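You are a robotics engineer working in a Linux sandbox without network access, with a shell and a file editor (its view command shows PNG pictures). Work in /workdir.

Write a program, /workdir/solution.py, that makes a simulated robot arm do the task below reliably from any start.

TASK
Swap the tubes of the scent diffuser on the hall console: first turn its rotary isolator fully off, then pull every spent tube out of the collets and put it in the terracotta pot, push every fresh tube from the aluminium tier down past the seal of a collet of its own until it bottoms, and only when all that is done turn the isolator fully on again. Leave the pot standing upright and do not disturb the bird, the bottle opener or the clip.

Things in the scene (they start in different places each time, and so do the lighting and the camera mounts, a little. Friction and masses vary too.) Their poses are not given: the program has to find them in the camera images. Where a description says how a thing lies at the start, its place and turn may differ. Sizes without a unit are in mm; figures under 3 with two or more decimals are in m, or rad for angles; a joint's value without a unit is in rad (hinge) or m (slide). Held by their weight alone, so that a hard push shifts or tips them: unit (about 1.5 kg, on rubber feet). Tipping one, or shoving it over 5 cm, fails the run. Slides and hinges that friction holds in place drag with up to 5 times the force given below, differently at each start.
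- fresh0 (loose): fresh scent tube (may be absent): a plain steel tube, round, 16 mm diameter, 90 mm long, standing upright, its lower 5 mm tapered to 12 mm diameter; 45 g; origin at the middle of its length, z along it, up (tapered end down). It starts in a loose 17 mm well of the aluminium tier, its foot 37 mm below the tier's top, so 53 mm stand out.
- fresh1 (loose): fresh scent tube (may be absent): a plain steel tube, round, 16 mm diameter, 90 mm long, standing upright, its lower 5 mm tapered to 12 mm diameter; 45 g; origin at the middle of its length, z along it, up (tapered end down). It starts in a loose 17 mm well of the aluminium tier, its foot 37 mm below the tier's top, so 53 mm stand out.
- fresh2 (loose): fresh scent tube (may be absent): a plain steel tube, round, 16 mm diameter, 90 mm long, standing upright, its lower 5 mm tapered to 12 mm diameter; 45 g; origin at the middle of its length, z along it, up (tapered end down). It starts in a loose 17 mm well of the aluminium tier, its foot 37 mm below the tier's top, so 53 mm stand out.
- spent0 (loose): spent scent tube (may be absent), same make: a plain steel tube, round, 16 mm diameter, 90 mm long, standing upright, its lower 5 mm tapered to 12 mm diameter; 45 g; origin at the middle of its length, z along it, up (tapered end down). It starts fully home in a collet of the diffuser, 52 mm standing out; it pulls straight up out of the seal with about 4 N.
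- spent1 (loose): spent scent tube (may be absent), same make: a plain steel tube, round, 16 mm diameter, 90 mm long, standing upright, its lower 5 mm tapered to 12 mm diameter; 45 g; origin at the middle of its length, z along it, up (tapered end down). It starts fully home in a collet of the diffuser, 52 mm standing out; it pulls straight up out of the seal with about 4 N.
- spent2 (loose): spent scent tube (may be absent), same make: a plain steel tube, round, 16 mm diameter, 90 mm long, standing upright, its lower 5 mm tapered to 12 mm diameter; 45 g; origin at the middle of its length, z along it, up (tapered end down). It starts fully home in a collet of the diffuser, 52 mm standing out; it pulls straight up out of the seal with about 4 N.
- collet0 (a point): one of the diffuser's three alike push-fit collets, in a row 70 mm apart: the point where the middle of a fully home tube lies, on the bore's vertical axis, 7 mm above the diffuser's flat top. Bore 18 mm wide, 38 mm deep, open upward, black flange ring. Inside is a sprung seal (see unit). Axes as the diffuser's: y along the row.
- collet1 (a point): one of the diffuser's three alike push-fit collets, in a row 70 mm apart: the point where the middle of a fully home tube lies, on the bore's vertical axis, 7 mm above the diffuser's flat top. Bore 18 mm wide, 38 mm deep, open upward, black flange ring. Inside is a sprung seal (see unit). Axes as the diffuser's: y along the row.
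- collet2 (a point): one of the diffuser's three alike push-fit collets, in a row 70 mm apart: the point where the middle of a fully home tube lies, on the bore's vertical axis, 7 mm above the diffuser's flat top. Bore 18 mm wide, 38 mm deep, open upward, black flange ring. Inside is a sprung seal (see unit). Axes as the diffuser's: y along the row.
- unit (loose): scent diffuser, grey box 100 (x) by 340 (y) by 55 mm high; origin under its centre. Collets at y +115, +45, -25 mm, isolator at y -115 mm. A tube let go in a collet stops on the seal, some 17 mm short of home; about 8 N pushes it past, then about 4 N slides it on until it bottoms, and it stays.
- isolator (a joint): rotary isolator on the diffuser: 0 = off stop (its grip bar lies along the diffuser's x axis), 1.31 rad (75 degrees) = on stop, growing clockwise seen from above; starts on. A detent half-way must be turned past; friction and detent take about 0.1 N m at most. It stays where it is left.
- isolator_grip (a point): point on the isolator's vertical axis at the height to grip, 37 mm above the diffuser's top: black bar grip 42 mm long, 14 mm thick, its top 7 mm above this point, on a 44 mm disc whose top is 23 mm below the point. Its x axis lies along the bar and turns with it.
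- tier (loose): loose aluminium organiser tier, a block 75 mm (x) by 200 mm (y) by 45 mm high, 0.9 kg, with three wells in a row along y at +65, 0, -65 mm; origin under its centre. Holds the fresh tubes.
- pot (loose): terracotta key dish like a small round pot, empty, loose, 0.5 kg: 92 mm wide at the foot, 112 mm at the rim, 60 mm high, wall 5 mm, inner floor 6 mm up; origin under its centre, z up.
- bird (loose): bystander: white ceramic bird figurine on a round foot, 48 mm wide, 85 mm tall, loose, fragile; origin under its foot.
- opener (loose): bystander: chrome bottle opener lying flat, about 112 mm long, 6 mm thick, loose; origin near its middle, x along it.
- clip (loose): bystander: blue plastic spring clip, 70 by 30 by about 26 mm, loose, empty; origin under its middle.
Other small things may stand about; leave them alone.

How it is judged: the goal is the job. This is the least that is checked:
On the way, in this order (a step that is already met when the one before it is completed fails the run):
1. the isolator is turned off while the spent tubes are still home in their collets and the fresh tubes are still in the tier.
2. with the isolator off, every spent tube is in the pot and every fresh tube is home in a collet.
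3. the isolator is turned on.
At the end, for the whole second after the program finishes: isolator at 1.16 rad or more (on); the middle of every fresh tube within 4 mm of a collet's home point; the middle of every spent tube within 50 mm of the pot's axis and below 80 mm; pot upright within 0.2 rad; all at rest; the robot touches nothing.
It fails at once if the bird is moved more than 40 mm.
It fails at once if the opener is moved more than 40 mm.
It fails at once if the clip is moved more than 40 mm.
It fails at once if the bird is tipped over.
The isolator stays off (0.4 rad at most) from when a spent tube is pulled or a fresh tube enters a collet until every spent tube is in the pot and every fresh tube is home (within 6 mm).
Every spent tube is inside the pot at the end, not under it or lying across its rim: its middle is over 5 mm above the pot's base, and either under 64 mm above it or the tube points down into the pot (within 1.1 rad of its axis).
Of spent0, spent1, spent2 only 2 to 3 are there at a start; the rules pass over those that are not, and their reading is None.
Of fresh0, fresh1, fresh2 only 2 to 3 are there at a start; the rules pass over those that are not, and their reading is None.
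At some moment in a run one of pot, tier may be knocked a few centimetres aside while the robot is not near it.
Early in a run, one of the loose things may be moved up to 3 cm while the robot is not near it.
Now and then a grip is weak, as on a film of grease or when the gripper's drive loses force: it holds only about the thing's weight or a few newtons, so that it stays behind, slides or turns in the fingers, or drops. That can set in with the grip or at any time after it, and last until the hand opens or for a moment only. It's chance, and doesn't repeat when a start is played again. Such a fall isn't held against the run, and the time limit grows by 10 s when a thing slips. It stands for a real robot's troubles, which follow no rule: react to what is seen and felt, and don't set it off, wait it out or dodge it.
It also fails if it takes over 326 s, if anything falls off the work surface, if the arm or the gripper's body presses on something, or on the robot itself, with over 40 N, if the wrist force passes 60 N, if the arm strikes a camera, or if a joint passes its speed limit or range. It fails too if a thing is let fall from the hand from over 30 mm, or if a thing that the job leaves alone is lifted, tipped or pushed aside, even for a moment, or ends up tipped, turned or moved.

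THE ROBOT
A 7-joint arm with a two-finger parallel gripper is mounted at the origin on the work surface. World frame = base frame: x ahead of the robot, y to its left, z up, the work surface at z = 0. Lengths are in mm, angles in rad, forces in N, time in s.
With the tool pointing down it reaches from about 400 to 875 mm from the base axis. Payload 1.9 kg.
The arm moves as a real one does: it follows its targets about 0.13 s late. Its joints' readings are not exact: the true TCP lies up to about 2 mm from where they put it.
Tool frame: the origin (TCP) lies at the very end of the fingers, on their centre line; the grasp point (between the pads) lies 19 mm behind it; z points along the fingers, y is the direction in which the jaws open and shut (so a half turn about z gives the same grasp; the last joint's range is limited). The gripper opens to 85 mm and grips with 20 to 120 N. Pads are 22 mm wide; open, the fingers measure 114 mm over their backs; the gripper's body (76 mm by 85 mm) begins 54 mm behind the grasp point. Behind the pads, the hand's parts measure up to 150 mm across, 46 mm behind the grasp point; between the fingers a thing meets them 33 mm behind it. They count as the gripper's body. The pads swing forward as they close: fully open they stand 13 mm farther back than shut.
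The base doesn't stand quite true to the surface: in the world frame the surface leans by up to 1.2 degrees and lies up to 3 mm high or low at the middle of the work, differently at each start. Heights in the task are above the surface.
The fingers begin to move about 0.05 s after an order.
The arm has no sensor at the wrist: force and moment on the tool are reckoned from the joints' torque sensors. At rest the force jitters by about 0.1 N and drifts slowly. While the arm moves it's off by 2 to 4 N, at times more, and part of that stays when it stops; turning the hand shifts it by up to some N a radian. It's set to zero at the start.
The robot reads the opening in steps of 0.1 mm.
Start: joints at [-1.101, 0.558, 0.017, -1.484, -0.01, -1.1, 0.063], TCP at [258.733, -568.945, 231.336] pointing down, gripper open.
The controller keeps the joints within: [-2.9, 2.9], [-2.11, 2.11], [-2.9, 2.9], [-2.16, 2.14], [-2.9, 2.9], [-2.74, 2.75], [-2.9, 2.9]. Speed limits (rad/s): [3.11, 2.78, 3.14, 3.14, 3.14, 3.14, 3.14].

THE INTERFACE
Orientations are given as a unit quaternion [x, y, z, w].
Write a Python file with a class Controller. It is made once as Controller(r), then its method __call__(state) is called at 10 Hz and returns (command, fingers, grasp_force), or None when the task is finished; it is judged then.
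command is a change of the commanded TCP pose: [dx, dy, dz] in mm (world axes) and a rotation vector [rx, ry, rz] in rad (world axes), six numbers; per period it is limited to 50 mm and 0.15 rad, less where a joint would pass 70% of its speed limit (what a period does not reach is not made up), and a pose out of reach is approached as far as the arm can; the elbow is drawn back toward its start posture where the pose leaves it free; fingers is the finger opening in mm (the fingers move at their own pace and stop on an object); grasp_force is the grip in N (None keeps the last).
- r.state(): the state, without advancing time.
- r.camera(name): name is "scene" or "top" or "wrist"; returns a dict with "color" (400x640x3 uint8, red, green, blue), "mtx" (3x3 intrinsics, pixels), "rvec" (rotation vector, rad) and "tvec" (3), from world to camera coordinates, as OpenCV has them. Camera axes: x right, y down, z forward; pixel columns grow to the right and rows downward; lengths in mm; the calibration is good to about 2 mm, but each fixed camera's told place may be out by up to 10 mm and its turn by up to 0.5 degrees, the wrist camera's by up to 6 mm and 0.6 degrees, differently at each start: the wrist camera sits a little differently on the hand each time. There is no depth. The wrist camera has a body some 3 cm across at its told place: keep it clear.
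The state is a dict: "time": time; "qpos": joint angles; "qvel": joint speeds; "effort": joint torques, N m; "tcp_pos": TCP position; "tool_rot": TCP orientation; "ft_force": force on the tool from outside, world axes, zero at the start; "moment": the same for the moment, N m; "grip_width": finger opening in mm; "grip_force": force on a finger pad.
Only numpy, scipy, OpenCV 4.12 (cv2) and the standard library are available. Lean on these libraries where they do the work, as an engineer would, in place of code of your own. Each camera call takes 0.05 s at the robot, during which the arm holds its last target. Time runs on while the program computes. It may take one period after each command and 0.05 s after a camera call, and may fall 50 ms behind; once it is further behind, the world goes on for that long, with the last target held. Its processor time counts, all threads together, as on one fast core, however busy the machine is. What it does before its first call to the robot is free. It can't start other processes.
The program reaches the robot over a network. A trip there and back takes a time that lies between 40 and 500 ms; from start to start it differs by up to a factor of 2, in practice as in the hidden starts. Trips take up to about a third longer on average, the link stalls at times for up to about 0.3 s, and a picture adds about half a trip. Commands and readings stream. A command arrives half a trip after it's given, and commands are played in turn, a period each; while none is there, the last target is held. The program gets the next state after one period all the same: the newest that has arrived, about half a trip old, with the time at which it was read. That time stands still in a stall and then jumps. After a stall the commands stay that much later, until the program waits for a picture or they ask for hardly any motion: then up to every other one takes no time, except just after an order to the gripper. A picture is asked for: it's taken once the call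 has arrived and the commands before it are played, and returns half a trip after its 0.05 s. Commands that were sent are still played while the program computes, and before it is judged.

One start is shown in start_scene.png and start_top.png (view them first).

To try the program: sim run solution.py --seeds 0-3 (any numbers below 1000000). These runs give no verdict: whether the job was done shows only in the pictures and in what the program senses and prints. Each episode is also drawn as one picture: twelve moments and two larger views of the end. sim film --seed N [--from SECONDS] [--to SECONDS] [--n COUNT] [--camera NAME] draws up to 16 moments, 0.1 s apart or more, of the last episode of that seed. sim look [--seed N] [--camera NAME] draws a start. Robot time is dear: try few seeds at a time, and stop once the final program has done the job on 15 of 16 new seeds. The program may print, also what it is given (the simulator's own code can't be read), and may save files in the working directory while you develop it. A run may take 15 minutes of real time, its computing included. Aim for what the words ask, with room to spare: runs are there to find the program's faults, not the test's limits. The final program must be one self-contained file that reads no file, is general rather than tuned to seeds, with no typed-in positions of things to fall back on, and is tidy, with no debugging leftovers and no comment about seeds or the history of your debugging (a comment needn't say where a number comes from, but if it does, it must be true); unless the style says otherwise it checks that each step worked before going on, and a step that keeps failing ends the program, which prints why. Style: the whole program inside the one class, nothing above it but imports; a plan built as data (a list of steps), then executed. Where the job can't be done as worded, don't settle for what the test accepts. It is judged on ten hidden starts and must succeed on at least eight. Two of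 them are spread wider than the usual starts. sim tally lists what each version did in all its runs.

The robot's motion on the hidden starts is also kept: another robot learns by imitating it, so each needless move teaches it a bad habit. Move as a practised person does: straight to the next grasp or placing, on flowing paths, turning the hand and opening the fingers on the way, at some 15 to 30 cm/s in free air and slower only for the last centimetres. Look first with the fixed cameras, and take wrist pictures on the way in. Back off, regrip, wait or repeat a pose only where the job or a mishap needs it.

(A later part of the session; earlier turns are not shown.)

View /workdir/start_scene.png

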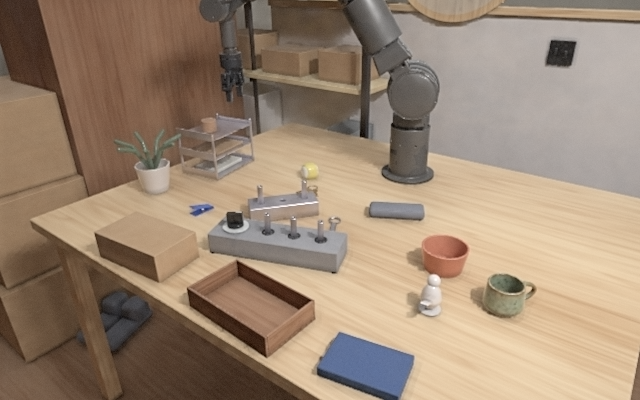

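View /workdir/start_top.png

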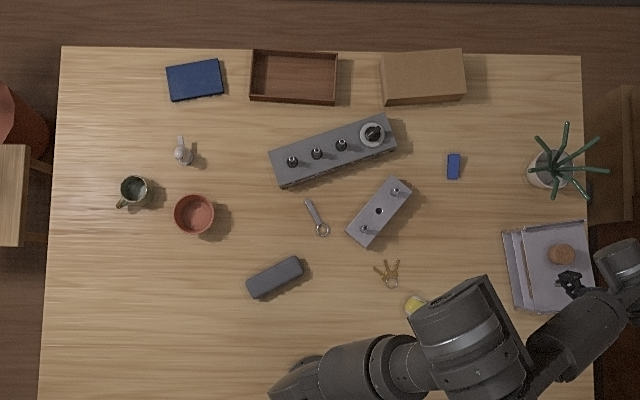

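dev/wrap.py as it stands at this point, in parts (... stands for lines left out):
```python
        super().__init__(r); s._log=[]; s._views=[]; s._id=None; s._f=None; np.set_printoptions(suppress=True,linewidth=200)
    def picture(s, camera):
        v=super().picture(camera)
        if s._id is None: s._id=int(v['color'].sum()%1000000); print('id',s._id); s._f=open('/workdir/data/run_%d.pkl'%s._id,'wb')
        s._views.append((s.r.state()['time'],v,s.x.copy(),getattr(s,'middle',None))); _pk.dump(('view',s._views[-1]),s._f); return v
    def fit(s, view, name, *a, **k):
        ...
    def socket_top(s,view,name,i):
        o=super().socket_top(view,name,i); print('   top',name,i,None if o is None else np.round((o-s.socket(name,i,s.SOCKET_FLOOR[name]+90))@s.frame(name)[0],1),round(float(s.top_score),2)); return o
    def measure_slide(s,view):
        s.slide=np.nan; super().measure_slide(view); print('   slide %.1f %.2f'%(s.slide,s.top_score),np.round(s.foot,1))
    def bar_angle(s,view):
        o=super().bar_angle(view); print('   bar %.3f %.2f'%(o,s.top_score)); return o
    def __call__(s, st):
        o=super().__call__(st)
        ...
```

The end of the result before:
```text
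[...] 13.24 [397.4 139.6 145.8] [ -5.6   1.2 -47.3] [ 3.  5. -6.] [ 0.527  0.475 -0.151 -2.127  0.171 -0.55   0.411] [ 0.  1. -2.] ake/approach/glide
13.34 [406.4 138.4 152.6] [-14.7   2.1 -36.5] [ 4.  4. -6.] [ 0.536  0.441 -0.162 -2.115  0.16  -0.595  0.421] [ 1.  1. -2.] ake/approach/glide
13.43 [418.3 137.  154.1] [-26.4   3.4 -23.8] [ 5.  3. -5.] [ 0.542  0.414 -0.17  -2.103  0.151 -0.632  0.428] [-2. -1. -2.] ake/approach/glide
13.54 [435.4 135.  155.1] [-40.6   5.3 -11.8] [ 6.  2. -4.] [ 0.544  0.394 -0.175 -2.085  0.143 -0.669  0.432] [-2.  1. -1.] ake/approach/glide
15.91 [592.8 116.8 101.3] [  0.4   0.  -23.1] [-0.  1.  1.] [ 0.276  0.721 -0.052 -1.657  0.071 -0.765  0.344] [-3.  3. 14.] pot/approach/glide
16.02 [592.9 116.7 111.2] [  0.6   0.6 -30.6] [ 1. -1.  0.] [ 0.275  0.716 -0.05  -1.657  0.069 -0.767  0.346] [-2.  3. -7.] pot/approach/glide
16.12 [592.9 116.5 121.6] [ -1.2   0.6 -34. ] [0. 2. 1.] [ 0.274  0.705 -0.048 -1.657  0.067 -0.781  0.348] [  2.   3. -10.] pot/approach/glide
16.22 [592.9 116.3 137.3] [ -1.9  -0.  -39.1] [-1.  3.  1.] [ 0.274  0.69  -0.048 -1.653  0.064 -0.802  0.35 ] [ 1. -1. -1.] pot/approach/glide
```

```bash
cd /workdir; cat > solution.py <<'E'
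import cv2
import numpy as np
from scipy.spatial.transform import Rotation


class Controller:
    """Swaps the tubes of the scent diffuser. Units: mm, rad, N, s.

    The plan is a list of steps. A step is a generator that yields one command per period, and raises
    Mishap when it has not worked; it is then tried again from whatever state things are in.
    """

    # The things, each in its own frame.
    SIZE = {"unit": (100, 340), "tier": (75, 200), "pot": (112, 112)}
    TOP = {"unit": 55, "tier": 45, "pot": 60}
    FLOOR = {"unit": 17, "tier": 8, "pot": 6}
    SOCKET_Y = {"unit": (-25, 45, 115), "tier": (-65, 0, 65)}
    TUBE, RADIUS = 90, 8
    ISOLATOR_Y, OFF, ON = -115, 0.0, 1.31

    # The arm: joint axes, the link after each joint, and the wrist camera's told mount in the tool frame.
    AXES = np.array([[0, 0, 1], [0, 1, 0], [0, 0, 1], [0, -1, 0], [0, 0, 1], [0, -1, 0], [0, 0, 1]], float)
    LINKS = np.array([[0, 45, 301], [0, 45, 0], [0, 0, 510], [0, -70, 0], [0, 0, 396], [0, -54, 0], [0, 0, 322]])
    STICTION = np.array([0, 0.003, 0, 0.0045, 0, 0, 0])
    MOUNT_POS = np.array([76.8, -6.4, -142.59])
    MOUNT_ROT = Rotation.from_rotvec([-0.23577, -0.23665, 1.55822]).as_matrix()

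    # Handling. The grip is light, so that a blocked tube slides in the fingers before the wrist is overloaded.
    OPEN, OVERLAP, GRIP = 34, 30, 25
    FAST, ACCEL, PERIOD = 280, 700, 0.1
    CARRY_Z, CLEAR_Z, NEAREST = 200, 160, 410
    TRIES = 6

    # The estimate x: the wrist camera's shift and turn, the surface's two slopes and height,
    # then x, y, z and yaw of each thing from these slots on.
    SLOT = {"unit": 9, "tier": 13, "pot": 17}

    # Kinds of edge, by what lies inside it.
    DARK, BRIGHT, GREY, RED = range(4)

    class Mishap(Exception):
        """A step has not worked."""

    def __init__(self, r):
        cv2.setNumThreads(1)
        self.r = r
        self.fingers, self.force, self.speed = 85, self.GRIP, 0.0
        self.heading, self.nudge, self.bias = np.zeros(7), np.zeros(7), np.zeros(6)
        self.x, self.middle = np.zeros(21), np.zeros(2)
        self.cov = np.diag(np.r_[[4] * 3, [0.006] * 3, 0.012, 0.012, 3, [15, 15, 0.7, 0.1] * 3] ** 2.0)
        self.sockets = {"unit": ["unseen"] * 3, "tier": ["unseen"] * 3}
        self.bar = self.ON
        self.foot = None      # the held tube's lower end, in the tool frame
        self.lost = None      # where the hand was when it lost a tube
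        self.stands = []      # (thing, place on it) where that tube may have stayed standing
        self.in_pot = []      # where the spent tubes were put, from the pot's axis
        self.blocked = 0      # how often the held tube has missed its collet
        self.plan = [
            ("find the things", self.survey),
            ("turn the isolator off", self.turn_isolator, self.OFF),
            *[("put a spent tube in the pot", self.move_tube, "unit", self.put_in_pot)] * 3,
            *[("fit a fresh tube", self.move_tube, "tier", self.put_in_collet)] * 3,
            ("account for the tubes", self.count_tubes),
            ("turn the isolator on", self.turn_isolator, self.ON),
            ("take the hand away", self.withdraw),
        ]
        self.script = self.execute()

    def __call__(self, state):
        self.state = state
        command = next(self.script, None)
        return None if command is None else (command, self.fingers, self.force)

    def execute(self):
        for title, step, *args in self.plan:
            for self.tries in range(self.TRIES):
                try:
                    yield from step(*args) or ()
                    break
                except self.Mishap as why:
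                    print(f"{self.state['time']:.1f} s, {title}: {why}")
                    self.speed = 0.0
            else:
                print(f"Stopped: could not {title} in {self.TRIES} tries.")
                return

    # ---------------------------------------------------------------- steps

    def survey(self):
        """Place the things roughly with the top camera, and the wrist camera by the pads that it sees."""
        top, wrist = self.picture("top"), self.picture("wrist")
        self.pos, self.rot = wrist["tool_pos"], Rotation.from_matrix(wrist["tool_rot"])
        self.first_view, self.parked = top, (self.pos, self.rot)
        self.fit(wrist, None)
        for name in self.SIZE:
            turns = np.radians(np.arange(-90, 90, 6))
            score, xy, yaw = self.search(top, name, (500, 0), (400, 550), turns, 6)
            if score < 0.5:
                raise self.Mishap(f"the top camera does not show the {name}")
            self.x[self.SLOT[name]:][:4] = *xy, 0, yaw
        self.middle = self.x[9:11].copy()
        # The isolator, black on a white plate, is at the end of the diffuser that shows more contrast.
        disc = np.vstack([self.circle([0, 0, 58], radius, 24)[:, :3] for radius in (18, 24, 30)])
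        ends = [self.brightness(top, self.point("unit", disc + [0, s * self.ISOLATOR_Y, 0])).std() for s in (1, -1)]
        self.unit_flip = np.pi * (ends[1] > ends[0])
        self.x[12] += self.unit_flip

    def turn_isolator(self, goal):
        def axis(z):
            return self.point("unit", [0, self.ISOLATOR_Y, z])

        def hand(angle):
            return self.down(self.work_yaw() - angle)

        self.fingers = self.OPEN
        view = yield from self.approach("unit", axis(self.CLEAR_Z), hand(self.bar))
        if self.tries:
            self.bar = self.bar_angle(view)
        yield from self.glide((axis(125), self.FAST, hand(self.bar)), (axis(100), 150), (axis(77), 90))
        yield from self.close(30)
        yield from self.glide((axis(77), 200, hand(goal + (0.02 if goal == self.ON else -0.02))))
        yield from self.wait(2)
        self.bar = self.bar_angle((yield from self.release()))
        if abs(self.bar - goal) > 0.08:
            raise self.Mishap(f"the isolator stands at {self.bar:.2f} rad")

    def move_tube(self, source, put):
        """Move the next tube from source, if one is left there."""
        if self.lost is not None:
            yield from self.retrieve(spent=source == "unit")
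        elif self.foot is None:
            yield from self.take(source)
        if self.foot is not None:
            yield from put()

    def take(self, name):
        sockets = self.sockets[name]

        def top(i):
            return self.socket(name, i, self.FLOOR[name] + self.TUBE)

        def nearest(*kinds):
            return min((i for i in range(3) if sockets[i] in kinds), default=None,
                       key=lambda i: np.linalg.norm(top(i) - self.pos))

        for _ in range(4):
            i = nearest("waiting", "unseen")
            if i is None:
                return
            if name == "tier" and sockets == ["unseen"] * 3:
                view = yield from self.approach(name, top(1) + [0, 0, 100], self.down(), short=90)
            else:
                view = yield from self.approach(name, top(i) + [0, 0, 68], self.down())
            seen = {k: self.top_near(view, top(k), 3) for k in range(3)
                    if sockets[k] in ("waiting", "unseen") and self.in_view(view, top(k))}
            for k, place in seen.items():
                if sockets[k] == "unseen":
                    sockets[k] = "empty" if place is None else "waiting"
            i = nearest("waiting")
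            if seen.get(i) is not None:
                sockets[i], self.blocked = "empty", 0
                self.stands = [(name, [0, self.SOCKET_Y[name][i], self.FLOOR[name]])]
                yield from self.grasp((seen[i] + top(i)) / 2)
                return
        raise self.Mishap(f"the next tube in the {name} cannot be seen")

    def grasp(self, top):
        """Take hold of a standing tube."""
        up = self.normal()
        yield from self.glide((top + 22 * up, self.FAST, self.down()), (top, 160), (top - self.OVERLAP * up, 110))
        yield from self.close(self.GRIP + 2 * self.tries)
        self.foot, self.lost = np.array([0.0, 0.0, self.TUBE - self.OVERLAP]), None

    def put_in_pot(self):
        view = yield from self.approach("pot", self.point("pot", [0, 0, self.CARRY_Z]), self.down())
        self.measure_slide(view)
        spot = self.pot_spot(view)
        floor, up = self.point("pot", [0, 0, self.FLOOR["pot"]]) + spot, self.normal()
        # Close to the base, the hand leans so that the wrist stays within reach.
        reach = np.hypot(*floor[:2])
        rot = Rotation.from_rotvec(np.cross(up, floor / reach) * max(self.NEAREST - reach, 0) / 380) * self.down()
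        tcp = floor - rot.apply(self.foot)
        yield from self.glide((tcp + 105 * up, self.FAST, rot), (tcp + 35 * up, 180), (tcp + up, 80))
        yield from self.wait(2)
        view = yield from self.release()
        if self.top_near(view, floor - rot.apply([0, 0, self.TUBE]), 7) is None:
            self.lost = self.pos
            raise self.Mishap("the tube is not seen standing in the pot")
        self.in_pot.append(spot)

    def put_in_collet(self):
        floor, top = self.FLOOR["unit"], self.TOP["unit"]
        foot = self.pos + self.rot.apply(self.foot)
        i = min((i for i in range(3) if self.sockets["unit"][i] == "empty"),
                key=lambda i: np.linalg.norm(self.socket("unit", i, top) - foot))
        self.stands.append(("unit", [0, self.SOCKET_Y["unit"][i], floor]))
        aside = [(0, 0, 0), (3.5, 0, 0), (-3.5, 0, 0), (0, 3, 0), (0, -3, 0), (0, 0, 0)][self.blocked]

        def tcp(z):
            return self.socket("unit", i, z) - self.down().apply(self.foot + aside)

        def foot_z():
            return self.height(self.state["tcp_pos"]) - self.foot[2]

        def pressing():
            return self.state["ft_force"][2] - rest > (19 if floor + 8 < foot_z() < top - 10 else 13)

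        if self.blocked or np.linalg.norm(self.pos - tcp(floor + 12)) > 20:
            view = yield from self.approach("unit", self.socket("unit", i, self.CARRY_Z), self.down(), short=25)
            self.measure_slide(view)
            yield from self.glide((tcp(112), self.FAST, self.down()), (tcp(80), 130), (tcp(top + 7), 60), end_speed=35)
            yield from self.wait(8, until=lambda: np.hypot(*(self.state["tcp_pos"] - self.pos)[:2]) < 2.5)
            rest = self.state["ft_force"][2]
        else:
            rest = self.free_force
        deepest = max(floor - 4, top + 4 - self.foot[2])
        felt = yield from self.glide((tcp(floor + 1.5), 35), (tcp(deepest), 7), stop=pressing)
        felt = felt or (yield from self.wait(5, until=pressing))
        if felt and foot_z() > top - 10:
            self.blocked += 1
            raise self.Mishap("the tube has missed the bore")
        view = yield from self.release()
        self.blocked = 0
        if not felt or self.top_near(view, self.socket("unit", i, floor + self.TUBE), 4) is None:
            self.lost = self.pos
            raise self.Mishap("the tube is not home")
        self.sockets["unit"][i] = "home"

    def count_tubes(self):
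        spent, fresh = len(self.in_pot), self.sockets["unit"].count("home")
        if min(spent, fresh) < 2:
            raise self.Mishap(f"only {spent} spent and {fresh} fresh tubes were found")

    def withdraw(self):
        yield from self.glide((self.pos + 70 * self.normal(), self.FAST))
        yield from self.wait(2)

    # ---------------------------------------------------------------- getting a lost tube back

    def retrieve(self, spent):
        """End with the lost tube upright in the hand, or with a spent one known to be in the pot."""
        self.fingers = self.OPEN
        for name, foot in self.stands[::-1]:
            if np.hypot(*(self.point(name, foot) - self.lost)[:2]) < 45:
                top = yield from self.find_standing(name, foot)
                if top is not None:
                    return (yield from self.grasp(top))
        yield from self.fly(*self.parked, level=self.parked[0][2])
        yield from self.wait(3)
        overhead = self.picture("top")
        unit = self.search(overhead, "unit", self.x[9:11], (40, 40), self.x[12:13], 2)[1]
        shift = np.r_[self.x[9:11] - unit, 0]
        overhead["pos"] = overhead["pos"] + shift
        for middle, yaw in self.new_bars(overhead, dict(self.first_view, pos=self.first_view["pos"] + shift)):
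            lying = yield from self.find_lying(middle, yaw, 140)
            if lying:
                break
        else:
            if spent and np.hypot(*(self.x[17:19] - self.lost[:2])) < 120:
                self.in_pot.append(self.lost - self.point("pot", [0, 0, self.height(self.lost)]))
                self.lost = None
                return
            raise self.Mishap("the lost tube cannot be found")
        middle, yaw = yield from self.lay_in_the_open(overhead, *lying[:2])
        lying = yield from self.find_lying(middle, yaw, 65)
        if not lying:
            raise self.Mishap("the tube has not stayed where it lay")
        yield from self.stand_up(*lying)
        top = yield from self.find_standing(*self.stands[-1])
        if top is None:
            raise self.Mishap("the tube has not stayed upright")
        yield from self.grasp(top)

    def find_standing(self, name, foot):
        """The top of a tube that stands on this place, or above it on a collet's seal; None if there is none."""
        view = yield from self.approach(name, self.point(name, foot) + [0, 0, self.TUBE + 85], self.down(), short=0)
        top = self.point(name, foot) + self.TUBE * self.normal()
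        if foot[2] == self.TOP[name]:
            return self.top_near(view, top, 9)
        return self.top_near(view, top, 1, np.arange(0, 22 if name == "unit" else 1))

    def find_lying(self, middle, yaw, level):
        """Look straight down on a lying tube; returns its middle, its yaw and whether its foot lies that way."""
        rot = self.down(yaw)
        spot = middle - rot.apply([self.MOUNT_POS[0], 0, 0]) + (level - self.height(middle)) * self.normal()
        spot[:2] *= max(1, (self.NEAREST + 10) / np.hypot(*spot[:2]))
        yield from self.fly(spot, rot, level=max(level, self.height(self.pos)))
        yield from self.wait(2)
        return self.lying_tube(self.picture("wrist"), middle, yaw)

    def lay_in_the_open(self, overhead, middle, yaw):
        """Move a lying tube to where a leaning hand can take it from either end, unless it is there already."""
        up, along = self.normal(), self.down(yaw).apply([1, 0, 0])
        place, turn = self.open_place(overhead, middle, yaw)
        if place is None:
            return middle, yaw
        offset = min((0, -15, 15, -30, 30), key=lambda s: self.crowding(overhead, middle + s * along, yaw))
        tcp = middle + offset * along - 4.5 * up
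        self.fingers = 28
        yield from self.glide((tcp + 70 * up, self.FAST, self.down(yaw)), (tcp + 50 * up, 100))
        yield from self.lower((tcp + 4 * up, 25), (tcp, 8))
        yield from self.close(40)
        self.foot = np.array([self.TUBE / 2 - offset, 0, 0])
        tcp = place + self.down(turn).apply([offset, 0, 0]) - 4 * up
        yield from self.fly(tcp + 60 * up, self.down(turn))
        yield from self.glide((tcp + 6 * up, 100))
        yield from self.lower((tcp, 8))
        yield from self.release()
        yield from self.glide((self.pos + 60 * up, 150))
        return place, turn

    def stand_up(self, middle, yaw, foot_ahead):
        """Take the tube with the hand leaning one way, lean the hand the other way, and stand it on the diffuser."""
        up, bearing = self.normal(), np.arctan2(middle[1], middle[0])
        yaw = bearing + (yaw + np.pi * (not foot_ahead) - bearing + np.pi) % (2 * np.pi) - np.pi
        rot, along = self.down(yaw, np.pi / 4), self.down(yaw).apply([1, 0, 0])
        tcp = middle - 15 * along + 3 * up
        yield from self.fly(tcp + 60 * up, rot)
        yield from self.glide((tcp + 6 * up, 100))
        yield from self.lower((tcp, 8))
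        yield from self.close(40)
        self.foot = rot.inv().apply(middle + self.TUBE / 2 * along - tcp)
        spot = [-30 * np.cos(self.unit_flip), 80, self.TOP["unit"]]
        self.stands.append(("unit", spot))
        foot = self.point("unit", spot)
        rot = self.down(np.arctan2(foot[1], foot[0]) + np.sign(yaw - bearing) * np.pi / 2, -np.pi / 4)
        tcp = foot - rot.apply(self.foot)
        yield from self.fly(tcp + 90 * up, rot)
        yield from self.glide((tcp + 5 * up, 100))
        yield from self.lower((tcp - 4 * up, 7), limit=4, must_arrive=False)
        self.lost = self.pos
        yield from self.release()
        yield from self.glide((self.pos + 80 * up, 150))

    def lower(self, *legs, limit=10, must_arrive=True):
        """Go down by feel."""
        yield from self.wait(4)
        rest = self.state["ft_force"][2]
        touched = yield from self.glide(*legs, stop=lambda: self.state["ft_force"][2] - rest > limit)
        if touched and must_arrive:
            short = self.height(self.state["tcp_pos"]) - self.height(legs[-1][0])
            yield from self.glide((self.state["tcp_pos"] + 0.5 * self.normal(), 60))
            if short > 4 and self.foot is None:
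                raise self.Mishap("something is in the way of the fingers")

    # ---------------------------------------------------------------- motion

    def approach(self, name, over, rot, short=50):
        """Fly toward over, and locate the thing with a wrist picture taken a little short of it."""
        level = max(self.height(self.pos), self.CLEAR_Z if self.foot is None else self.CARRY_Z)
        gap = rot.inv().apply(self.pos + (level - self.height(self.pos)) * self.normal() - over)
        gap *= min(0.5, short / max(np.linalg.norm(gap), 1))
        gap[0] = min(gap[0], 0)    # from further out the fingers would hide the target
        spot = over + rot.apply(gap)
        spot[:2] *= max(1, self.NEAREST / np.hypot(*spot[:2]))
        yield from self.fly(spot, rot, level, end_speed=100)
        view = self.picture("wrist")
        if not self.locate(view, name, 75, 0.32):
            yield from self.glide((self.pos + (300 - self.height(self.pos)) * self.normal(), self.FAST))
            view = self.picture("wrist")
            if not self.locate(view, name, 150, 1.5):
                raise self.Mishap(f"the wrist camera does not show the {name}")
        return view

    def fly(self, goal, rot, level=CARRY_Z, end_speed=0.0):
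        """Rise straight to level, then go to goal, keeping off the base and turning by way of the wrist's middle."""
        up, rise = self.normal(), max(level - self.height(self.pos), 0)
        start, legs = self.pos + rise * up, []
        if rise > 45:
            legs.append((self.pos + 33 * up, 200) if self.foot is None else (self.pos + 42 * up, 100))
        legs.append((start, self.FAST))
        way = goal - start
        share = np.clip(-(start[:2] @ way[:2]) / max(way[:2] @ way[:2], 1), 0.3, 0.7)
        via, turn = start + share * way, (rot * self.rot.inv()).as_rotvec()
        inside = (self.NEAREST + 15) / np.hypot(*via[:2])
        via[:2] *= max(inside, 1)
        if np.linalg.norm(turn) > 2:
            via += (self.height(start) - self.height(via)) * up
            yield from self.glide(*legs, (via, self.FAST, self.down(np.arctan2(via[1], via[0]))), end_speed=150)
            legs = []
        elif inside > 1 and np.linalg.norm(way) > 200:
            legs.append((via, self.FAST, Rotation.from_rotvec(share * turn) * self.rot))
        if self.height(goal) < self.CLEAR_Z - 25 < self.height(start):
            legs.append((goal + (self.height(start) - self.height(goal)) * up, self.FAST, rot))
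        yield from self.glide(*legs, (goal, self.FAST, rot), end_speed=end_speed)

    def glide(self, *legs, end_speed=0.0, stop=None):
        """Follow legs (point, speed[, orientation]) with rounded corners; true if stop() cut it short."""
        lever, origin = 220, self.rot    # a turn counts as travel at this radius
        knots, speeds = [np.r_[self.pos, 0, 0, 0]], []
        for point, speed, *rot in legs:
            knot = np.r_[point, lever * (rot[0] * origin.inv()).as_rotvec() if rot else knots[-1][3:]]
            if np.linalg.norm(knot - knots[-1]) > 0.3:
                knots.append(knot)
                speeds.append(speed)
        if not speeds:
            return False
        path, limits = self.round_corners(knots, speeds)
        s = np.r_[0, np.cumsum(np.linalg.norm(np.diff(path, axis=0), axis=1))]
        v2, gain = limits ** 2, 2 * self.ACCEL * s
        v2[0], v2[-1] = min(v2[0], self.speed ** 2), min(v2[-1], end_speed ** 2)
        v2 = np.minimum(np.minimum.accumulate(v2 - gain) + gain, np.minimum.accumulate((v2 + gain)[::-1])[::-1] - gain)
        v = np.sqrt(np.maximum(v2, 1))
        t = np.r_[0, np.cumsum(2 * np.diff(s) / (v[1:] + v[:-1]))]
        self.speed = 0.0
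        for now in np.linspace(0, t[-1], int(np.ceil(t[-1] / self.PERIOD)) + 1)[1:]:
            self.check_grip()
            if stop and stop():
                return True
            knot = np.array([np.interp(now, t, column) for column in path.T])
            yield self.command(knot[:3], Rotation.from_rotvec(knot[3:] / lever) * origin)
        self.speed = end_speed
        return False

    def round_corners(self, knots, speeds):
        """A dense path through the knots, and the speed limit at each of its points."""
        path, limits = [knots[0]], [speeds[0]]
        u = np.linspace(0, 1, 25)[1:, None]
        for k, speed in enumerate(speeds):
            a, b, c = knots[k], knots[k + 1], knots[min(k + 2, len(speeds))]
            before, after = np.linalg.norm(b - a), np.linalg.norm(c - b)
            cut = min(50, 0.95 * np.linalg.norm(b - path[-1]), 0.6 * after)
            enter = b - (b - a) * cut / before
            path += list(path[-1] + u * (enter - path[-1]))
            limits += [speed] * len(u)
            if after:
                leave = b + (c - b) * cut / after
                bend = max(np.linalg.norm((c - b) / after - (b - a) / before), 1e-3)
                path += list((1 - u) ** 2 * enter + 2 * u * (1 - u) * b + u ** 2 * leave)
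                limits += list(np.minimum(np.where(u[:, 0] < 0.5, speed, speeds[k + 1]),
                                          np.sqrt(1.5 * self.ACCEL * cut / bend)))
        return np.array(path), np.array(limits, float)

    def command(self, pos, rot):
        """The change to this pose. Shoulder and elbow stick when they reverse, so they get a fading nudge then."""
        change = np.r_[pos - self.pos, (rot * self.rot.inv()).as_rotvec()]
        jac = self.jacobian(self.state["qpos"])
        heading = np.clip(self.heading + np.linalg.pinv(jac) @ change / 0.0005, -1, 1)
        self.nudge = 0.5 * self.nudge + self.STICTION * (heading - self.heading)
        bias = jac @ self.nudge
        change += bias - self.bias
        self.pos, self.rot, self.heading, self.bias = pos, rot, heading, bias
        return change

    def jacobian(self, q):
        rot, pos, axes, places = np.eye(3), np.zeros(3), [], []
        for angle, axis, link in zip(q, self.AXES, self.LINKS):
            axes.append(rot @ axis)
            places.append(pos)
            rot = rot @ cv2.Rodrigues(angle * axis)[0]
            pos = pos + rot @ link
        return np.c_[np.cross(axes, pos - np.array(places)), axes].T

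    def wait(self, periods, until=None):
        for _ in range(periods):
            if until and until():
                return True
            self.speed = 0.0
            yield self.command(self.pos, self.rot)
        return False

    def close(self, force):
        yield from self.wait(1)
        self.free_force = self.state["ft_force"][2]
        self.fingers, self.force = 0, force
        yield from self.wait(15, until=lambda: self.state["grip_width"] < 17)

    def check_grip(self):
        if self.foot is not None and self.state["grip_width"] < 10:
            self.foot, self.lost = None, self.state["tcp_pos"]
            raise self.Mishap("the tube has slipped out of the fingers")

    def release(self):
        """Open the fingers; returns a wrist picture of what they let go."""
        self.check_grip()
        self.foot, self.fingers = None, self.OPEN
        yield from self.wait(2)
        view = self.picture("wrist")
        if np.linalg.norm(view["tool_pos"] - self.pos) > 7:    # the arm fell short of a target
            self.pos, self.rot = view["tool_pos"], Rotation.from_matrix(view["tool_rot"])
        return view

    # ---------------------------------------------------------------- the scene as estimated

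    def frame(self, name, x=None):
        """Rotation matrix and origin of a thing."""
        x = self.x if x is None else x
        px, py, dz, yaw = x[self.SLOT[name]:][:4]
        lean = cv2.Rodrigues(np.array([x[7], -x[6], 0]))[0]
        z = x[8] + x[6:8] @ ([px, py] - self.middle) + dz
        return lean @ cv2.Rodrigues(np.array([0, 0, yaw]))[0], np.array([px, py, z])

    def point(self, name, local):
        rot, origin = self.frame(name)
        return local @ rot.T + origin

    def socket(self, name, i, z):
        return self.point(name, [0, self.SOCKET_Y[name][i], z])

    def outside(self, name, points):
        """How far points are outside a thing's outline, seen from above."""
        rot, origin = self.frame(name)
        return self.past_outline(name, *np.moveaxis((points - origin) @ rot, -1, 0)[:2])

    def past_outline(self, name, u, v):
        a, b = np.array(self.SIZE[name]) / 2
        return np.hypot(u, v) - a if name == "pot" else np.maximum(abs(u) - a, abs(v) - b)

    def normal(self):
        return self.frame("unit")[0][:, 2]

    def height(self, point):
        return (point - self.frame("unit")[1]) @ self.normal()

    def above(self, xy, z):
        """The points at height z over the surface."""
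        return np.concatenate([xy, (self.x[8] + (xy - self.middle) @ self.x[6:8] + z)[..., None]], -1)

    def work_yaw(self):
        """The hand's yaw at the switched-off isolator; the tubes are handled at the same."""
        return self.x[12] - self.unit_flip

    def down(self, yaw=None, pitch=0.0):
        """The tool square to the surface with its camera toward yaw, then pitched so that it points that way."""
        yaw = self.work_yaw() if yaw is None else yaw
        return Rotation.from_rotvec([self.x[7], -self.x[6], 0]) * Rotation.from_euler("yxz", [pitch, np.pi, yaw])

    @staticmethod
    def grid(*axes):
        return np.stack(np.meshgrid(*axes, indexing="ij"), -1).astype(float)

    @staticmethod
    def turned(xy, yaw):
        c, s = np.cos(yaw), np.sin(yaw)
        return np.stack([c * xy[..., 0] - s * xy[..., 1], s * xy[..., 0] + c * xy[..., 1]], -1)

    # ---------------------------------------------------------------- pictures

    def picture(self, camera):
        """A picture with its camera's pose, and a mask of what the hand leaves free."""
        view = dict(self.r.camera(camera), camera=camera)
        view["width"] = self.r.state()["grip_width"]
        view["rot"] = cv2.Rodrigues(np.asarray(view["rvec"], float))[0].T
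        view["pos"] = -view["rot"] @ view["tvec"]
        view["free"] = np.full(view["color"].shape[:2], 255, np.uint8)
        if camera == "wrist":
            view["tool_rot"] = view["rot"] @ self.MOUNT_ROT.T
            view["tool_pos"] = view["pos"] - view["tool_rot"] @ self.MOUNT_POS
            half = view["width"] / 2
            side = np.array([[11, half + 10, 1], [14, half + 18, -10], [18, half + 24, -34],
                             [18, half + 38, -38], [30, 85, -85], [-30, 85, -100]])
            outlines = [np.r_[side, side[::-1] * [1, -1, 1]]]
            if self.foot is not None:
                outlines.append([[0, -9, 0], [0, 9, 0], self.foot + [9, 9, 0], self.foot + [9, -9, 0]])
            for outline in outlines:
                cv2.fillPoly(view["free"], [np.int32(self.project(view, self.from_tool(view, outline)))], 0)
        return view

    @staticmethod
    def from_tool(view, points):
        return points @ view["tool_rot"].T + view["tool_pos"]

    def project(self, view, points, x=None):
        x = self.x if x is None else x
        rot, pos = view["rot"], view["pos"]
        if view["camera"] == "wrist":
            rot, pos = rot @ cv2.Rodrigues(x[3:6])[0], pos + view["tool_rot"] @ x[:3]
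        rays = (points - pos) @ (rot @ view["mtx"].T)
        return rays[..., :2] / rays[..., 2:]

    @staticmethod
    def sample(image, pixels):
        flat = pixels.reshape(len(pixels), -1, 2).astype(np.float32)
        values = cv2.remap(image, flat, None, cv2.INTER_LINEAR)
        return values.reshape(pixels.shape[:-1] + image.shape[2:]).astype(np.float32)

    def colors(self, view, points):
        return self.sample(view["color"], self.project(view, points))

    def visible(self, view, points):
        return self.sample(view["free"], self.project(view, points)) > 254

    def brightness(self, view, points):
        return np.log(self.colors(view, points).mean(-1) + 6)

    @staticmethod
    def warmth(color):
        return (color[..., 0] - color[..., 2]) / (color.sum(-1) + 12)

    @staticmethod
    def redness(color):
        return (color[..., 0] - np.maximum(color[..., 1], color[..., 2])) / (color.sum(-1) + 12)

    def greyness(self, view, color):
        """From 0 for the wooden surface to 1 for anything grey."""
        wood = np.percentile(self.warmth(np.float32(view["color"][::8, ::8])), 65)
        return np.clip((0.65 * wood - abs(self.warmth(color))) / (0.25 * wood), 0, 1)

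    # ---------------------------------------------------------------- finding the diffuser, tier and pot

    def locate(self, view, name, reach, swing):
        """Update a thing's pose from a wrist picture; true if it was found."""
        k = self.SLOT[name]
        turns = self.x[k + 3] + np.arange(-swing, swing + 0.01, 0.04)
        _, xy, yaw = self.search(view, name, self.x[k:k + 2], (reach, reach), turns, 3)
        return self.fit(view, name, np.r_[xy, yaw])

    def search(self, view, name, centre, reach, turns, step):
        """Best (score, xy, yaw) for a thing's outline within reach of centre, in a plan view of its top."""
        n = int((np.hypot(*self.SIZE[name]) / 2 + 18) / step)
        xy = centre + step * self.grid(*(np.arange(-n - r // step, n + r // step + 1) for r in reach))
        points = self.above(xy, self.TOP[name])
        color = self.colors(view, points)
        if name == "pot":
            wood = np.median(self.redness(np.float32(view["color"][::8, ::8])))
            mask, turns = np.clip((self.redness(color) - wood - 0.025) / 0.04, 0, 1), [0]
        else:
            mask = self.greyness(view, color)
        if name == "tier":
            mask[self.outside("unit", points) < 5] = 0
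        mask = np.float32((2 * mask - 1) * self.visible(view, points))
        offsets = step * self.grid(*[np.arange(-n, n + 1)] * 2)
        best = (-np.inf,)
        for yaw in turns:
            out = self.past_outline(name, *np.moveaxis(self.turned(offsets, -yaw), -1, 0))
            kernel = np.float32(np.clip(-out / step, -1, 1) * (abs(out + 6) < 22))
            _, score, _, (j, i) = cv2.minMaxLoc(cv2.matchTemplate(mask, kernel / abs(kernel).sum(), cv2.TM_CCORR))
            best = max(best, (score, tuple(xy[i + n, j + n]), yaw))
        return best

    @staticmethod
    def circle(centre, radius, count, kind=0, weight=0):
        """Edge points as rows: place, outward direction, tangent, kind of edge, weight."""
        a = np.arange(count) * 2 * np.pi / count
        out = np.c_[np.cos(a), np.sin(a), 0 * a]
        return np.c_[centre + radius * out, out, np.cross([0, 0, 1], out), np.tile([kind, weight], (count, 1))]

    @staticmethod
    def line(a, b, out, count, kind, weight):
        along = np.subtract(b, a) / np.linalg.norm(np.subtract(b, a))
        return np.c_[np.linspace(a, b, count), np.tile(np.r_[out, along, kind, weight], (count, 1))]

    def edges(self, name):
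        (a, b), z = np.array(self.SIZE[name]) / 2, self.TOP[name]
        if name == "pot":
            return self.circle([0, 0, z], a, 60, self.RED, 0.02)
        parts, weight = [], 0.1 if name == "unit" else 0.03
        for s in (1, -1):
            parts += [self.line([s * a, 4 - b, z], [s * a, b - 4, z], [s, 0, 0], 36, self.GREY, weight),
                      self.line([4 - a, s * b, z], [a - 4, s * b, z], [0, s, 0], 18, self.GREY, 2 * weight)]
        if name == "unit":
            parts += [self.circle([0, y, z + 1], 16.25, 32, self.DARK, 1) for y in self.SOCKET_Y[name]]
            parts += [self.circle([0, self.ISOLATOR_Y, z + 5], 33.75, 48, self.BRIGHT, 1)]
        return np.vstack(parts)

    def pad_edges(self, width):
        """The pads' outline in the tool frame; they swing back on their links as they open."""
        z, x, parts = np.sqrt(57.5 ** 2 - (width / 2 - 5.7) ** 2) - 57.2, 9.85, []
        for s in (1, -1):
            y = s * (width / 2 + 0.2)
            parts += [self.line([2 - x, y, z], [x - 2, y, z], [0, 0, 1], 12, self.DARK, 0.5),
                      self.line([-x, y, z - 2], [-x, y, z - 22], [-1, 0, 0], 12, self.DARK, 0.5),
                      self.line([x, y + s, z], [x, y + 6 * s, z], [0, 0, 1], 8, self.DARK, 0.5)]
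        return np.vstack(parts)

    def find_edges(self, view, pixels, normals, kind, reach):
        """Offset in pixels along each normal to the best edge of its kind, and that edge's contrast."""
        s = np.arange(-reach - 2, reach + 2.1, 0.5)
        ray = pixels[:, None] + s[:, None] * normals[:, None]
        beside = (normals[:, ::-1] * [1, -1])[:, None]
        color = sum(self.sample(view["color"], ray + k * beside) for k in (-1, 0, 1)) / 3
        light = color.mean(-1) + 8
        tint = 4 * np.where(kind[:, None] == self.RED, -self.redness(color), self.warmth(color))
        d_light = (light[:, 5:-3] - light[:, 3:-5]) / light[:, 3:-3].mean(1, keepdims=True)
        d_tint = np.hypot(d_light, tint[:, 5:-3] - tint[:, 3:-5]) * np.clip((tint[:, 8:] - tint[:, :-8]) / 0.12, 0, 1)
        contrast, s = np.choose(kind[:, None], [d_light, -d_light, d_tint, d_tint]), s[4:-4]
        k = (contrast * np.exp(-0.5 * (s / reach) ** 2))[:, 1:-1].argmax(1) + 1
        a, b, c = (contrast[np.arange(len(k)), k + d] for d in (-1, 0, 1))
        return s[k] + np.clip(0.25 * (a - c) / np.minimum(a - 2 * b + c, -1e-6), -0.5, 0.5), b

    def fit(self, view, name, guess=None):
        """Kalman update of x from the edges of a thing and of the open pads; true if enough of them match."""
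        pads = self.pad_edges(view["width"])
        model = np.r_[pads, self.edges(name)] if name else pads
        on_thing = np.arange(len(model)) >= len(pads)
        pads_steady = name is None or abs(view["width"] - self.OPEN) < 0.5

        def pixels(x, shift=0.0):
            points = model[:, :3] + shift
            rot, origin = self.frame(name or "unit", x)
            points = np.r_[self.from_tool(view, points[~on_thing]), points[on_thing] @ rot.T + origin]
            return self.project(view, points, x)

        # The thing may have been moved (loose); if it has not, its old pose helps to fix the camera (tight).
        x, loose, tight = self.x.copy(), self.cov.copy(), self.cov.copy()
        if name:
            place = self.SLOT[name] + np.array([0, 1, 3])
            x[place] = guess
            loose[place, place] += np.array([30, 30, 0.3]) ** 2
            tight[place, place] += np.array([0.7, 0.7, 0.003]) ** 2
        prior = np.linalg.inv(loose)
        for reach in (8, 5, 3, 2) if name else (16, 12, 8, 5, 3, 2):
            at = pixels(x)
            normals = (pixels(x, 0.1 * model[:, 6:9]) - at)[:, ::-1] * [1, -1]
            normals *= np.sign(((pixels(x, 0.1 * model[:, 3:6]) - at) * normals).sum(1, keepdims=True))
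            normals /= np.linalg.norm(normals, axis=1, keepdims=True) + 1e-12
            offset, contrast = self.find_edges(view, at, normals, model[:, 9].astype(int), reach)
            seen = np.where(on_thing, self.sample(view["free"], at) > 254, pads_steady)
            trust = model[:, 10] * (seen & (contrast > 0.04))
            jac = np.array([((pixels(x + 1e-4 * e) - at) * normals).sum(1) * 1e4 for e in np.eye(len(x))]).T
            change, scale = x - self.x, max(reach / 5, 0.4)
            error = offset + jac @ change
            for _ in range(5):
                weight = trust / (1 + ((error - jac @ change) / scale) ** 2) / (1.5 * scale) ** 2
                info, pull = jac.T @ (weight[:, None] * jac), jac.T @ (weight * error)
                change = np.linalg.solve(prior + info, pull)
            x = self.x + change
        matches = ((abs(error - jac @ change) < 1.5) & (trust > 0))[seen & (on_thing == bool(name))]
        self.share = matches.mean() if len(matches) else 0
        if matches.sum() < max(0.4 * len(matches), 15):
            return False
        if name and np.abs(change[place] * [1, 1, 100]).max() < 1.5:
            prior = np.linalg.inv(tight)
        self.cov = np.linalg.inv(prior + info)
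        self.x = self.x + self.cov @ pull
        return True

    # ---------------------------------------------------------------- reading the tubes and the isolator

    def in_view(self, view, top):
        """Whether a tube's top at this place would show past the hand."""
        return self.visible(view, top + self.circle([0, 0, 0], 6, 8)[:, :3]).all()

    def best_top(self, view, places):
        """The place that looks most like a tube's top, a bright rim round a dark bore; None if none does."""
        rings = np.array([self.circle([0, 0, 0], radius, 16)[:, :3] for radius in (3.2, 5.9)])
        light = self.brightness(view, places[:, None, None] + rings)
        scores = np.sort(light[:, 1] - light[:, 0], axis=1)[:, :9].mean(1)
        self.top_score = scores.max()
        good = scores > max(0.85 * scores.max(), 0.14)
        return places[good].mean(0) if good.any() else None

    def top_near(self, view, place, reach, rises=(0,)):
        around = np.arange(-reach, reach + 0.1, 0.5)
        return self.best_top(view, place + self.grid(around, around, rises).reshape(-1, 3))

    def measure_slide(self, view):
        """Allow for the held tube having slid along itself."""
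        tops = self.grid([0], [-1, -0.5, 0, 0.5, 1], np.arange(-52, 0, 0.5)).reshape(-1, 3)
        top = self.best_top(view, self.from_tool(view, tops))
        if top is not None:
            foot = ((top - view["tool_pos"]) @ view["tool_rot"])[2] + self.TUBE
            self.slide = foot - self.foot[2]
            if abs(foot - self.foot[2]) > 4:
                self.foot[2] = foot

    def pot_spot(self, view):
        """Where to stand the next tube, from the pot's axis: on bare floor, the fingers clear of the other tubes."""
        local = self.grid(np.arange(-26, 27, 6.5), np.arange(-26, 27, 6.5), [0]).reshape(-1, 3)
        local = local[np.linalg.norm(local, axis=1) < 27]
        spots = self.down().apply(local)
        cost = 0.02 * local[:, 0] + 0.03 * abs(local[:, 1])
        for other in self.in_pot:
            apart = abs(local - self.down().inv().apply(other))[:, :2] / [25, 46]
            cost += 6 * np.maximum(1 - apart.max(1), 0)
        column = np.vstack([self.circle([0, 0, z], 6, 6)[:, :3] for z in (8, 20, 35, 50)])
        points = self.point("pot", column) + spots[:, None]
        redness = self.redness(self.colors(view, points))
        cost += 5 * np.mean((redness < 0.6 * np.percentile(redness, 80)) & self.visible(view, points), axis=1)
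        return spots[cost.argmin()]

    def bar_angle(self, view):
        """The isolator's angle, from the white stripe on its bar."""
        angles = np.arange(-0.2, self.ON + 0.2, 0.015)
        stripe = self.grid(np.linspace(-17, -5, 9), [0, -2.2, 2.2])
        stripes = stripe + self.grid([0], np.arange(-3, 3.1, 0.25)).reshape(-1, 1, 1, 2)
        xy = self.turned(stripes, -angles[:, None, None, None]) + [0, self.ISOLATOR_Y]
        light = self.brightness(view, self.point("unit", np.insert(xy, 2, 99, axis=-1)))
        scores = (light[..., 0] - light[..., 1:].max(-1)).mean(-1).max(1)
        self.top_score = scores.max()
        if scores.max() < 0.25:
            raise self.Mishap("the stripe on the isolator cannot be seen")
        return angles[scores > 0.95 * scores.max()].mean()

    # ---------------------------------------------------------------- finding a fallen tube

    def best_bar(self, mask, xy, turns):
        """Best (score, xy, yaw) for the outline of a lying tube in a plan-view mask."""
        step = xy[1, 0, 0] - xy[0, 0, 0]
        offsets = step * self.grid(*[np.arange(-(62 // step), 62 // step + 1)] * 2)
        best = (-np.inf,)
        for yaw in turns:
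            out = (abs(self.turned(offsets, -yaw)) - [self.TUBE / 2, self.RADIUS]).max(-1)
            inner, rim = np.clip(0.5 - out / step, 0, 1), (out > 2) & (out < 14)
            scores = cv2.filter2D(np.float32(mask), -1, inner / inner.sum() - rim / rim.sum())
            _, score, _, (j, i) = cv2.minMaxLoc(scores)
            best = max(best, (score, tuple(xy[i, j]), yaw))
        return best

    def new_bars(self, now, before):
        """Middle and yaw of up to three tube-like things that the top camera shows now but not at the start."""
        xy = self.lost[:2] + 3 * self.grid(*[np.arange(-110, 111)] * 2)
        level = np.zeros(xy.shape[:2])
        for name in ("unit", "tier"):
            level[self.outside(name, self.above(xy, level)) < 0] = self.TOP[name]
        points = self.above(xy, level + self.RADIUS)
        new, old = (np.log(self.colors(view, points) + 10) for view in (now, before))
        change = new - old - np.median(new - old, axis=(0, 1))
        fresh_grey = self.greyness(now, np.exp(new) - 10) - self.greyness(before, np.exp(old) - 10)
        mask = np.clip(np.maximum(fresh_grey, (level > 0) * (abs(change).mean(-1) - 0.05) / 0.15), 0, 1)
        mask[self.outside("pot", points) < -8] = 0
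        bars = []
        for _ in range(3):
            score, middle, yaw = self.best_bar(mask, xy, np.arange(0, np.pi, 0.13))
            if score < 0.25:
                break
            distance = np.linalg.norm(xy - middle, axis=-1)
            z = level.flat[distance.argmin()] + self.RADIUS
            bearing = np.arctan2(middle[1], middle[0])
            bars.append((self.above(np.array(middle), z), bearing + (yaw - bearing + np.pi / 2) % np.pi - np.pi / 2))
            mask[(abs(self.turned(xy - middle, -yaw)) < [60, 14]).all(-1)] = 0
        return bars

    def lying_tube(self, view, middle, yaw):
        """Middle and yaw of the tube that lies about here and whether its foot lies that way, or None."""
        z = self.height(middle)
        xy = middle[:2] + self.grid(*[np.arange(-80, 81)] * 2)
        points = self.above(xy, z)
        color = self.colors(view, points)
        mask = self.greyness(view, color)
        if z > 30:    # on a grey thing, the tube shows by its shading
            light = np.log(color.mean(-1) + 10)
            shading = cv2.GaussianBlur(abs(light - cv2.GaussianBlur(light, (0, 0), 3)), (0, 0), 1.5)
            mask *= np.clip(shading / 0.1, 0, 1)
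        score, middle, yaw = self.best_bar(mask * self.visible(view, points), xy, yaw + np.arange(-0.24, 0.25, 0.02))
        self.top_score = score
        if score < (0.25 if z > 30 else 0.5):
            return None

        def patch(along, across):
            return self.colors(view, self.above(middle + self.turned(self.grid(along, across), yaw), z))

        # The bottle opener is about as long and wide, but has a ring at its end.
        ends, sides = np.r_[-60:-29, 30:61], np.r_[-19:-11, 12:20]
        ring = self.greyness(view, patch(ends, sides)).reshape(2, 31, 2, 8).mean((1, 3)).min(1).max()
        if z < 30 and ring > 0.15:
            return None
        # The foot is the end that is narrower just short of its tip.
        along, widths = np.arange(30, 56, 0.25), []
        for s in (1, -1):
            warmth = self.warmth(patch(s * along, np.arange(-12, 12.1, 0.5)))
            steel = np.clip((np.median(warmth[:, [0, -1]]) - warmth), 0, None)
            core = steel[:, 18:31].mean(1)
            tip = np.flatnonzero(core > 0.5 * core[:24].mean())[-1:].sum()
            width = steel.sum(1) / np.maximum(core, 1e-3)
            widths.append(width[max(tip - 20, 0):tip - 8].mean() / width[:24].mean())
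        self.widths = widths
        return self.above(np.array(middle), z), yaw, widths[0] < widths[1]

    def clutter(self, overhead, xy):
        """1 where the top camera shows anything but the wooden surface."""
        def tint(color):
            return color / (color.sum(-1, keepdims=True) + 6)

        wood = np.median(tint(np.float32(overhead["color"][::8, ::8])), axis=(0, 1))
        return abs(tint(self.colors(overhead, self.above(xy, 10))) - wood).sum(-1) > 0.08

    def crowding(self, overhead, point, yaw):
        """How much stands where the fingers would go to take a lying tube at this point."""
        if self.height(point) < 30:
            local = self.grid(np.arange(-18, 19, 6), np.r_[-50:-13:4, 14:51:4])
            return np.mean(self.clutter(overhead, point[:2] + self.turned(local, yaw)) / abs(local[..., 1]))
        posts = [self.socket(name, i, 0) for name in self.sockets for i in range(3) if self.sockets[name][i] != "empty"]
        posts.append(self.point("unit", [0, self.ISOLATOR_Y, 0]))
        apart = abs(self.turned(np.array(posts)[:, :2] - point[:2], -yaw)) / [32, 70]
        return max(1 - apart.max(1).min(), 0)

    def open_place(self, overhead, middle, yaw):
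        """The nearest place and yaw with room and reach for a leaning hand; None if the tube has that already."""
        radius, bearing, turn = self.grid(np.arange(470, 661, 20), np.arange(-0.9, 0.91, 0.05),
                                          np.pi / 2 + np.arange(-0.6, 0.61, 0.2)).reshape(-1, 3).T
        turn = bearing + turn
        turn += np.pi * np.round((yaw - turn) / np.pi)
        places = np.r_[[middle[:2]], radius[:, None] * np.c_[np.cos(bearing), np.sin(bearing)]]
        turn = np.r_[yaw, turn]
        local = self.grid(np.arange(-165, 166, 11), np.arange(-66, 67, 11)).reshape(-1, 2)
        xy = places[:, None] + self.turned(local, turn[:, None])
        tube = (abs(self.turned(xy - middle[:2], -yaw)) < [55, 17]).all(-1) & (self.height(middle) < 30)
        weight = np.where((abs(local) < [110, 50]).all(1), 100, 5)
        wrists = np.linalg.norm(places[:, None] + self.turned(np.array([[245, 0], [-245, 0]]), turn[:, None]), axis=-1)
        cost = ((self.clutter(overhead, xy) & ~tube) @ weight + 1e4 * ((wrists < 460) | (wrists > 830)).any(1)
                + 0.05 * np.linalg.norm(places - middle[:2], axis=1) + 12 * (np.arange(len(places)) > 0))
        best = cost.argmin()
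        return (self.above(places[best], self.RADIUS), turn[best]) if best else (None, None)
E
cat > dev/wrap.py <<'E'

import pickle as _pk
_Base = Controller
class Controller(_Base):
    def __init__(s, r):
        super().__init__(r); s._views=[]; s._id=None; s._f=None; np.set_printoptions(suppress=True,linewidth=200)
    def picture(s, camera):
        v=super().picture(camera)
        if s._id is None: s._id=int(v['color'].sum()%1000000); print('id',s._id); s._f=open('/workdir/data/run_%d.pkl'%s._id,'wb')
        s._views.append(0); _pk.dump(('view',(s.r.state()['time'],v,s.x.copy(),s.middle)),s._f); return v
    def fit(s, view, name, *a, **k):
        o=super().fit(view,name,*a,**k)
        j=s.SLOT.get(name,0)
        print('%.1f #%d'%(s.state['time'],len(s._views)-1),name,'%.2f'%s.share,np.round(s.x[j:j+4],2),np.round(s.x[3:8]*1000),np.round(s.x[8],1)); return o
    def top_near(s,view,place,*a):
        o=super().top_near(view,place,*a); print('   #%d top'%(len(s._views)-1),a[0],None if o is None else np.round(o-place,1),round(float(s.top_score),2)); return o
    def measure_slide(s,view):
        s.slide=np.nan; super().measure_slide(view); print('   slide %.1f %.2f'%(s.slide,s.top_score))
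    def pot_spot(s,view):
        o=super().pot_spot(view); print('   spot',np.round(s.down().inv().apply(o))); return o
    def bar_angle(s,view):
        o=super().bar_angle(view); print('   bar %.3f %.2f'%(o,s.top_score)); return o
    def new_bars(s,*a):
        o=super().new_bars(*a); print('   #%d bars'%(len(s._views)-1),[(m.round(),round(y,2)) for m,y in o]); return o
    def lying_tube(s,*a):
        s.widths=None; o=super().lying_tube(*a); print('   #%d lying'%(len(s._views)-1),o,round(s.top_score,2),s.widths); return o
    def open_place(s,*a):
        o=super().open_place(*a); print('   open',o); return o
    def __call__(s, st):
        o=super().__call__(st)
        g=s.script; names=[]
        while g is not None and hasattr(g,'gi_code'): names.append(g.gi_code.co_name); g=g.gi_yieldfrom
        _pk.dump(('log',(st,s.pos.copy(),s.rot.as_quat(),s.fingers,'/'.join(names[1:]),None if o is None else o[0])),s._f); s._f.flush()
        return o
E
cat > dev/off4.py <<'E'
import sys,time;sys.path.insert(0,'dev')
from rd import *
exec(open('solution.py').read())
for id in(906626,665522):
    V=rd(id)[1];c=Controller(None);c.x=V[12][2].copy();c.middle=V[12][3];c.unit_flip=0
    ov=V[12][1];unit=c.search(ov,'unit',c.x[9:11],(40,40),c.x[12:13],2)[1];sh=np.r_[c.x[9:11]-unit,0];print(sh)
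    ov['pos']=ov['pos']+sh
    for lost in ([560,-30,0],[450,250,0]):
        c.lost=np.array(lost,float);t=time.process_time()
        bars=c.new_bars(ov,dict(V[0][1],pos=V[0][1]['pos']+sh));print('t',time.process_time()-t)
        for m,y in bars:
            print(m,y);t=time.process_time();print('  open',c.open_place(ov,m,y),time.process_time()-t)
            for k in(5,7,9,10,11):
                if c.visible(V[k][1],m+np.array([[40,0,0],[-40,0,0],[0,40,0],[0,-40,0]])).all():
                    c.widths=None;print('    ',k,c.lying_tube(V[k][1],m,y),round(c.top_score,2),c.widths)
    xy=c.grid(np.arange(250,900,3),np.arange(-600,600,3));cv2.imwrite(f'm{id}.png',np.uint8(np.hstack([c.colors(ov,c.above(xy,10))[...,::-1],np.repeat(255*c.clutter(ov,xy)[...,None],3,2)])))
cv2.imwrite('m.png',cv2.resize(np.vstack([cv2.imread(f'm{i}.png') for i in(906626,665522)]),None,fx=2,fy=2))
E
OMP_NUM_THREADS=1 python3 dev/off4.py
```

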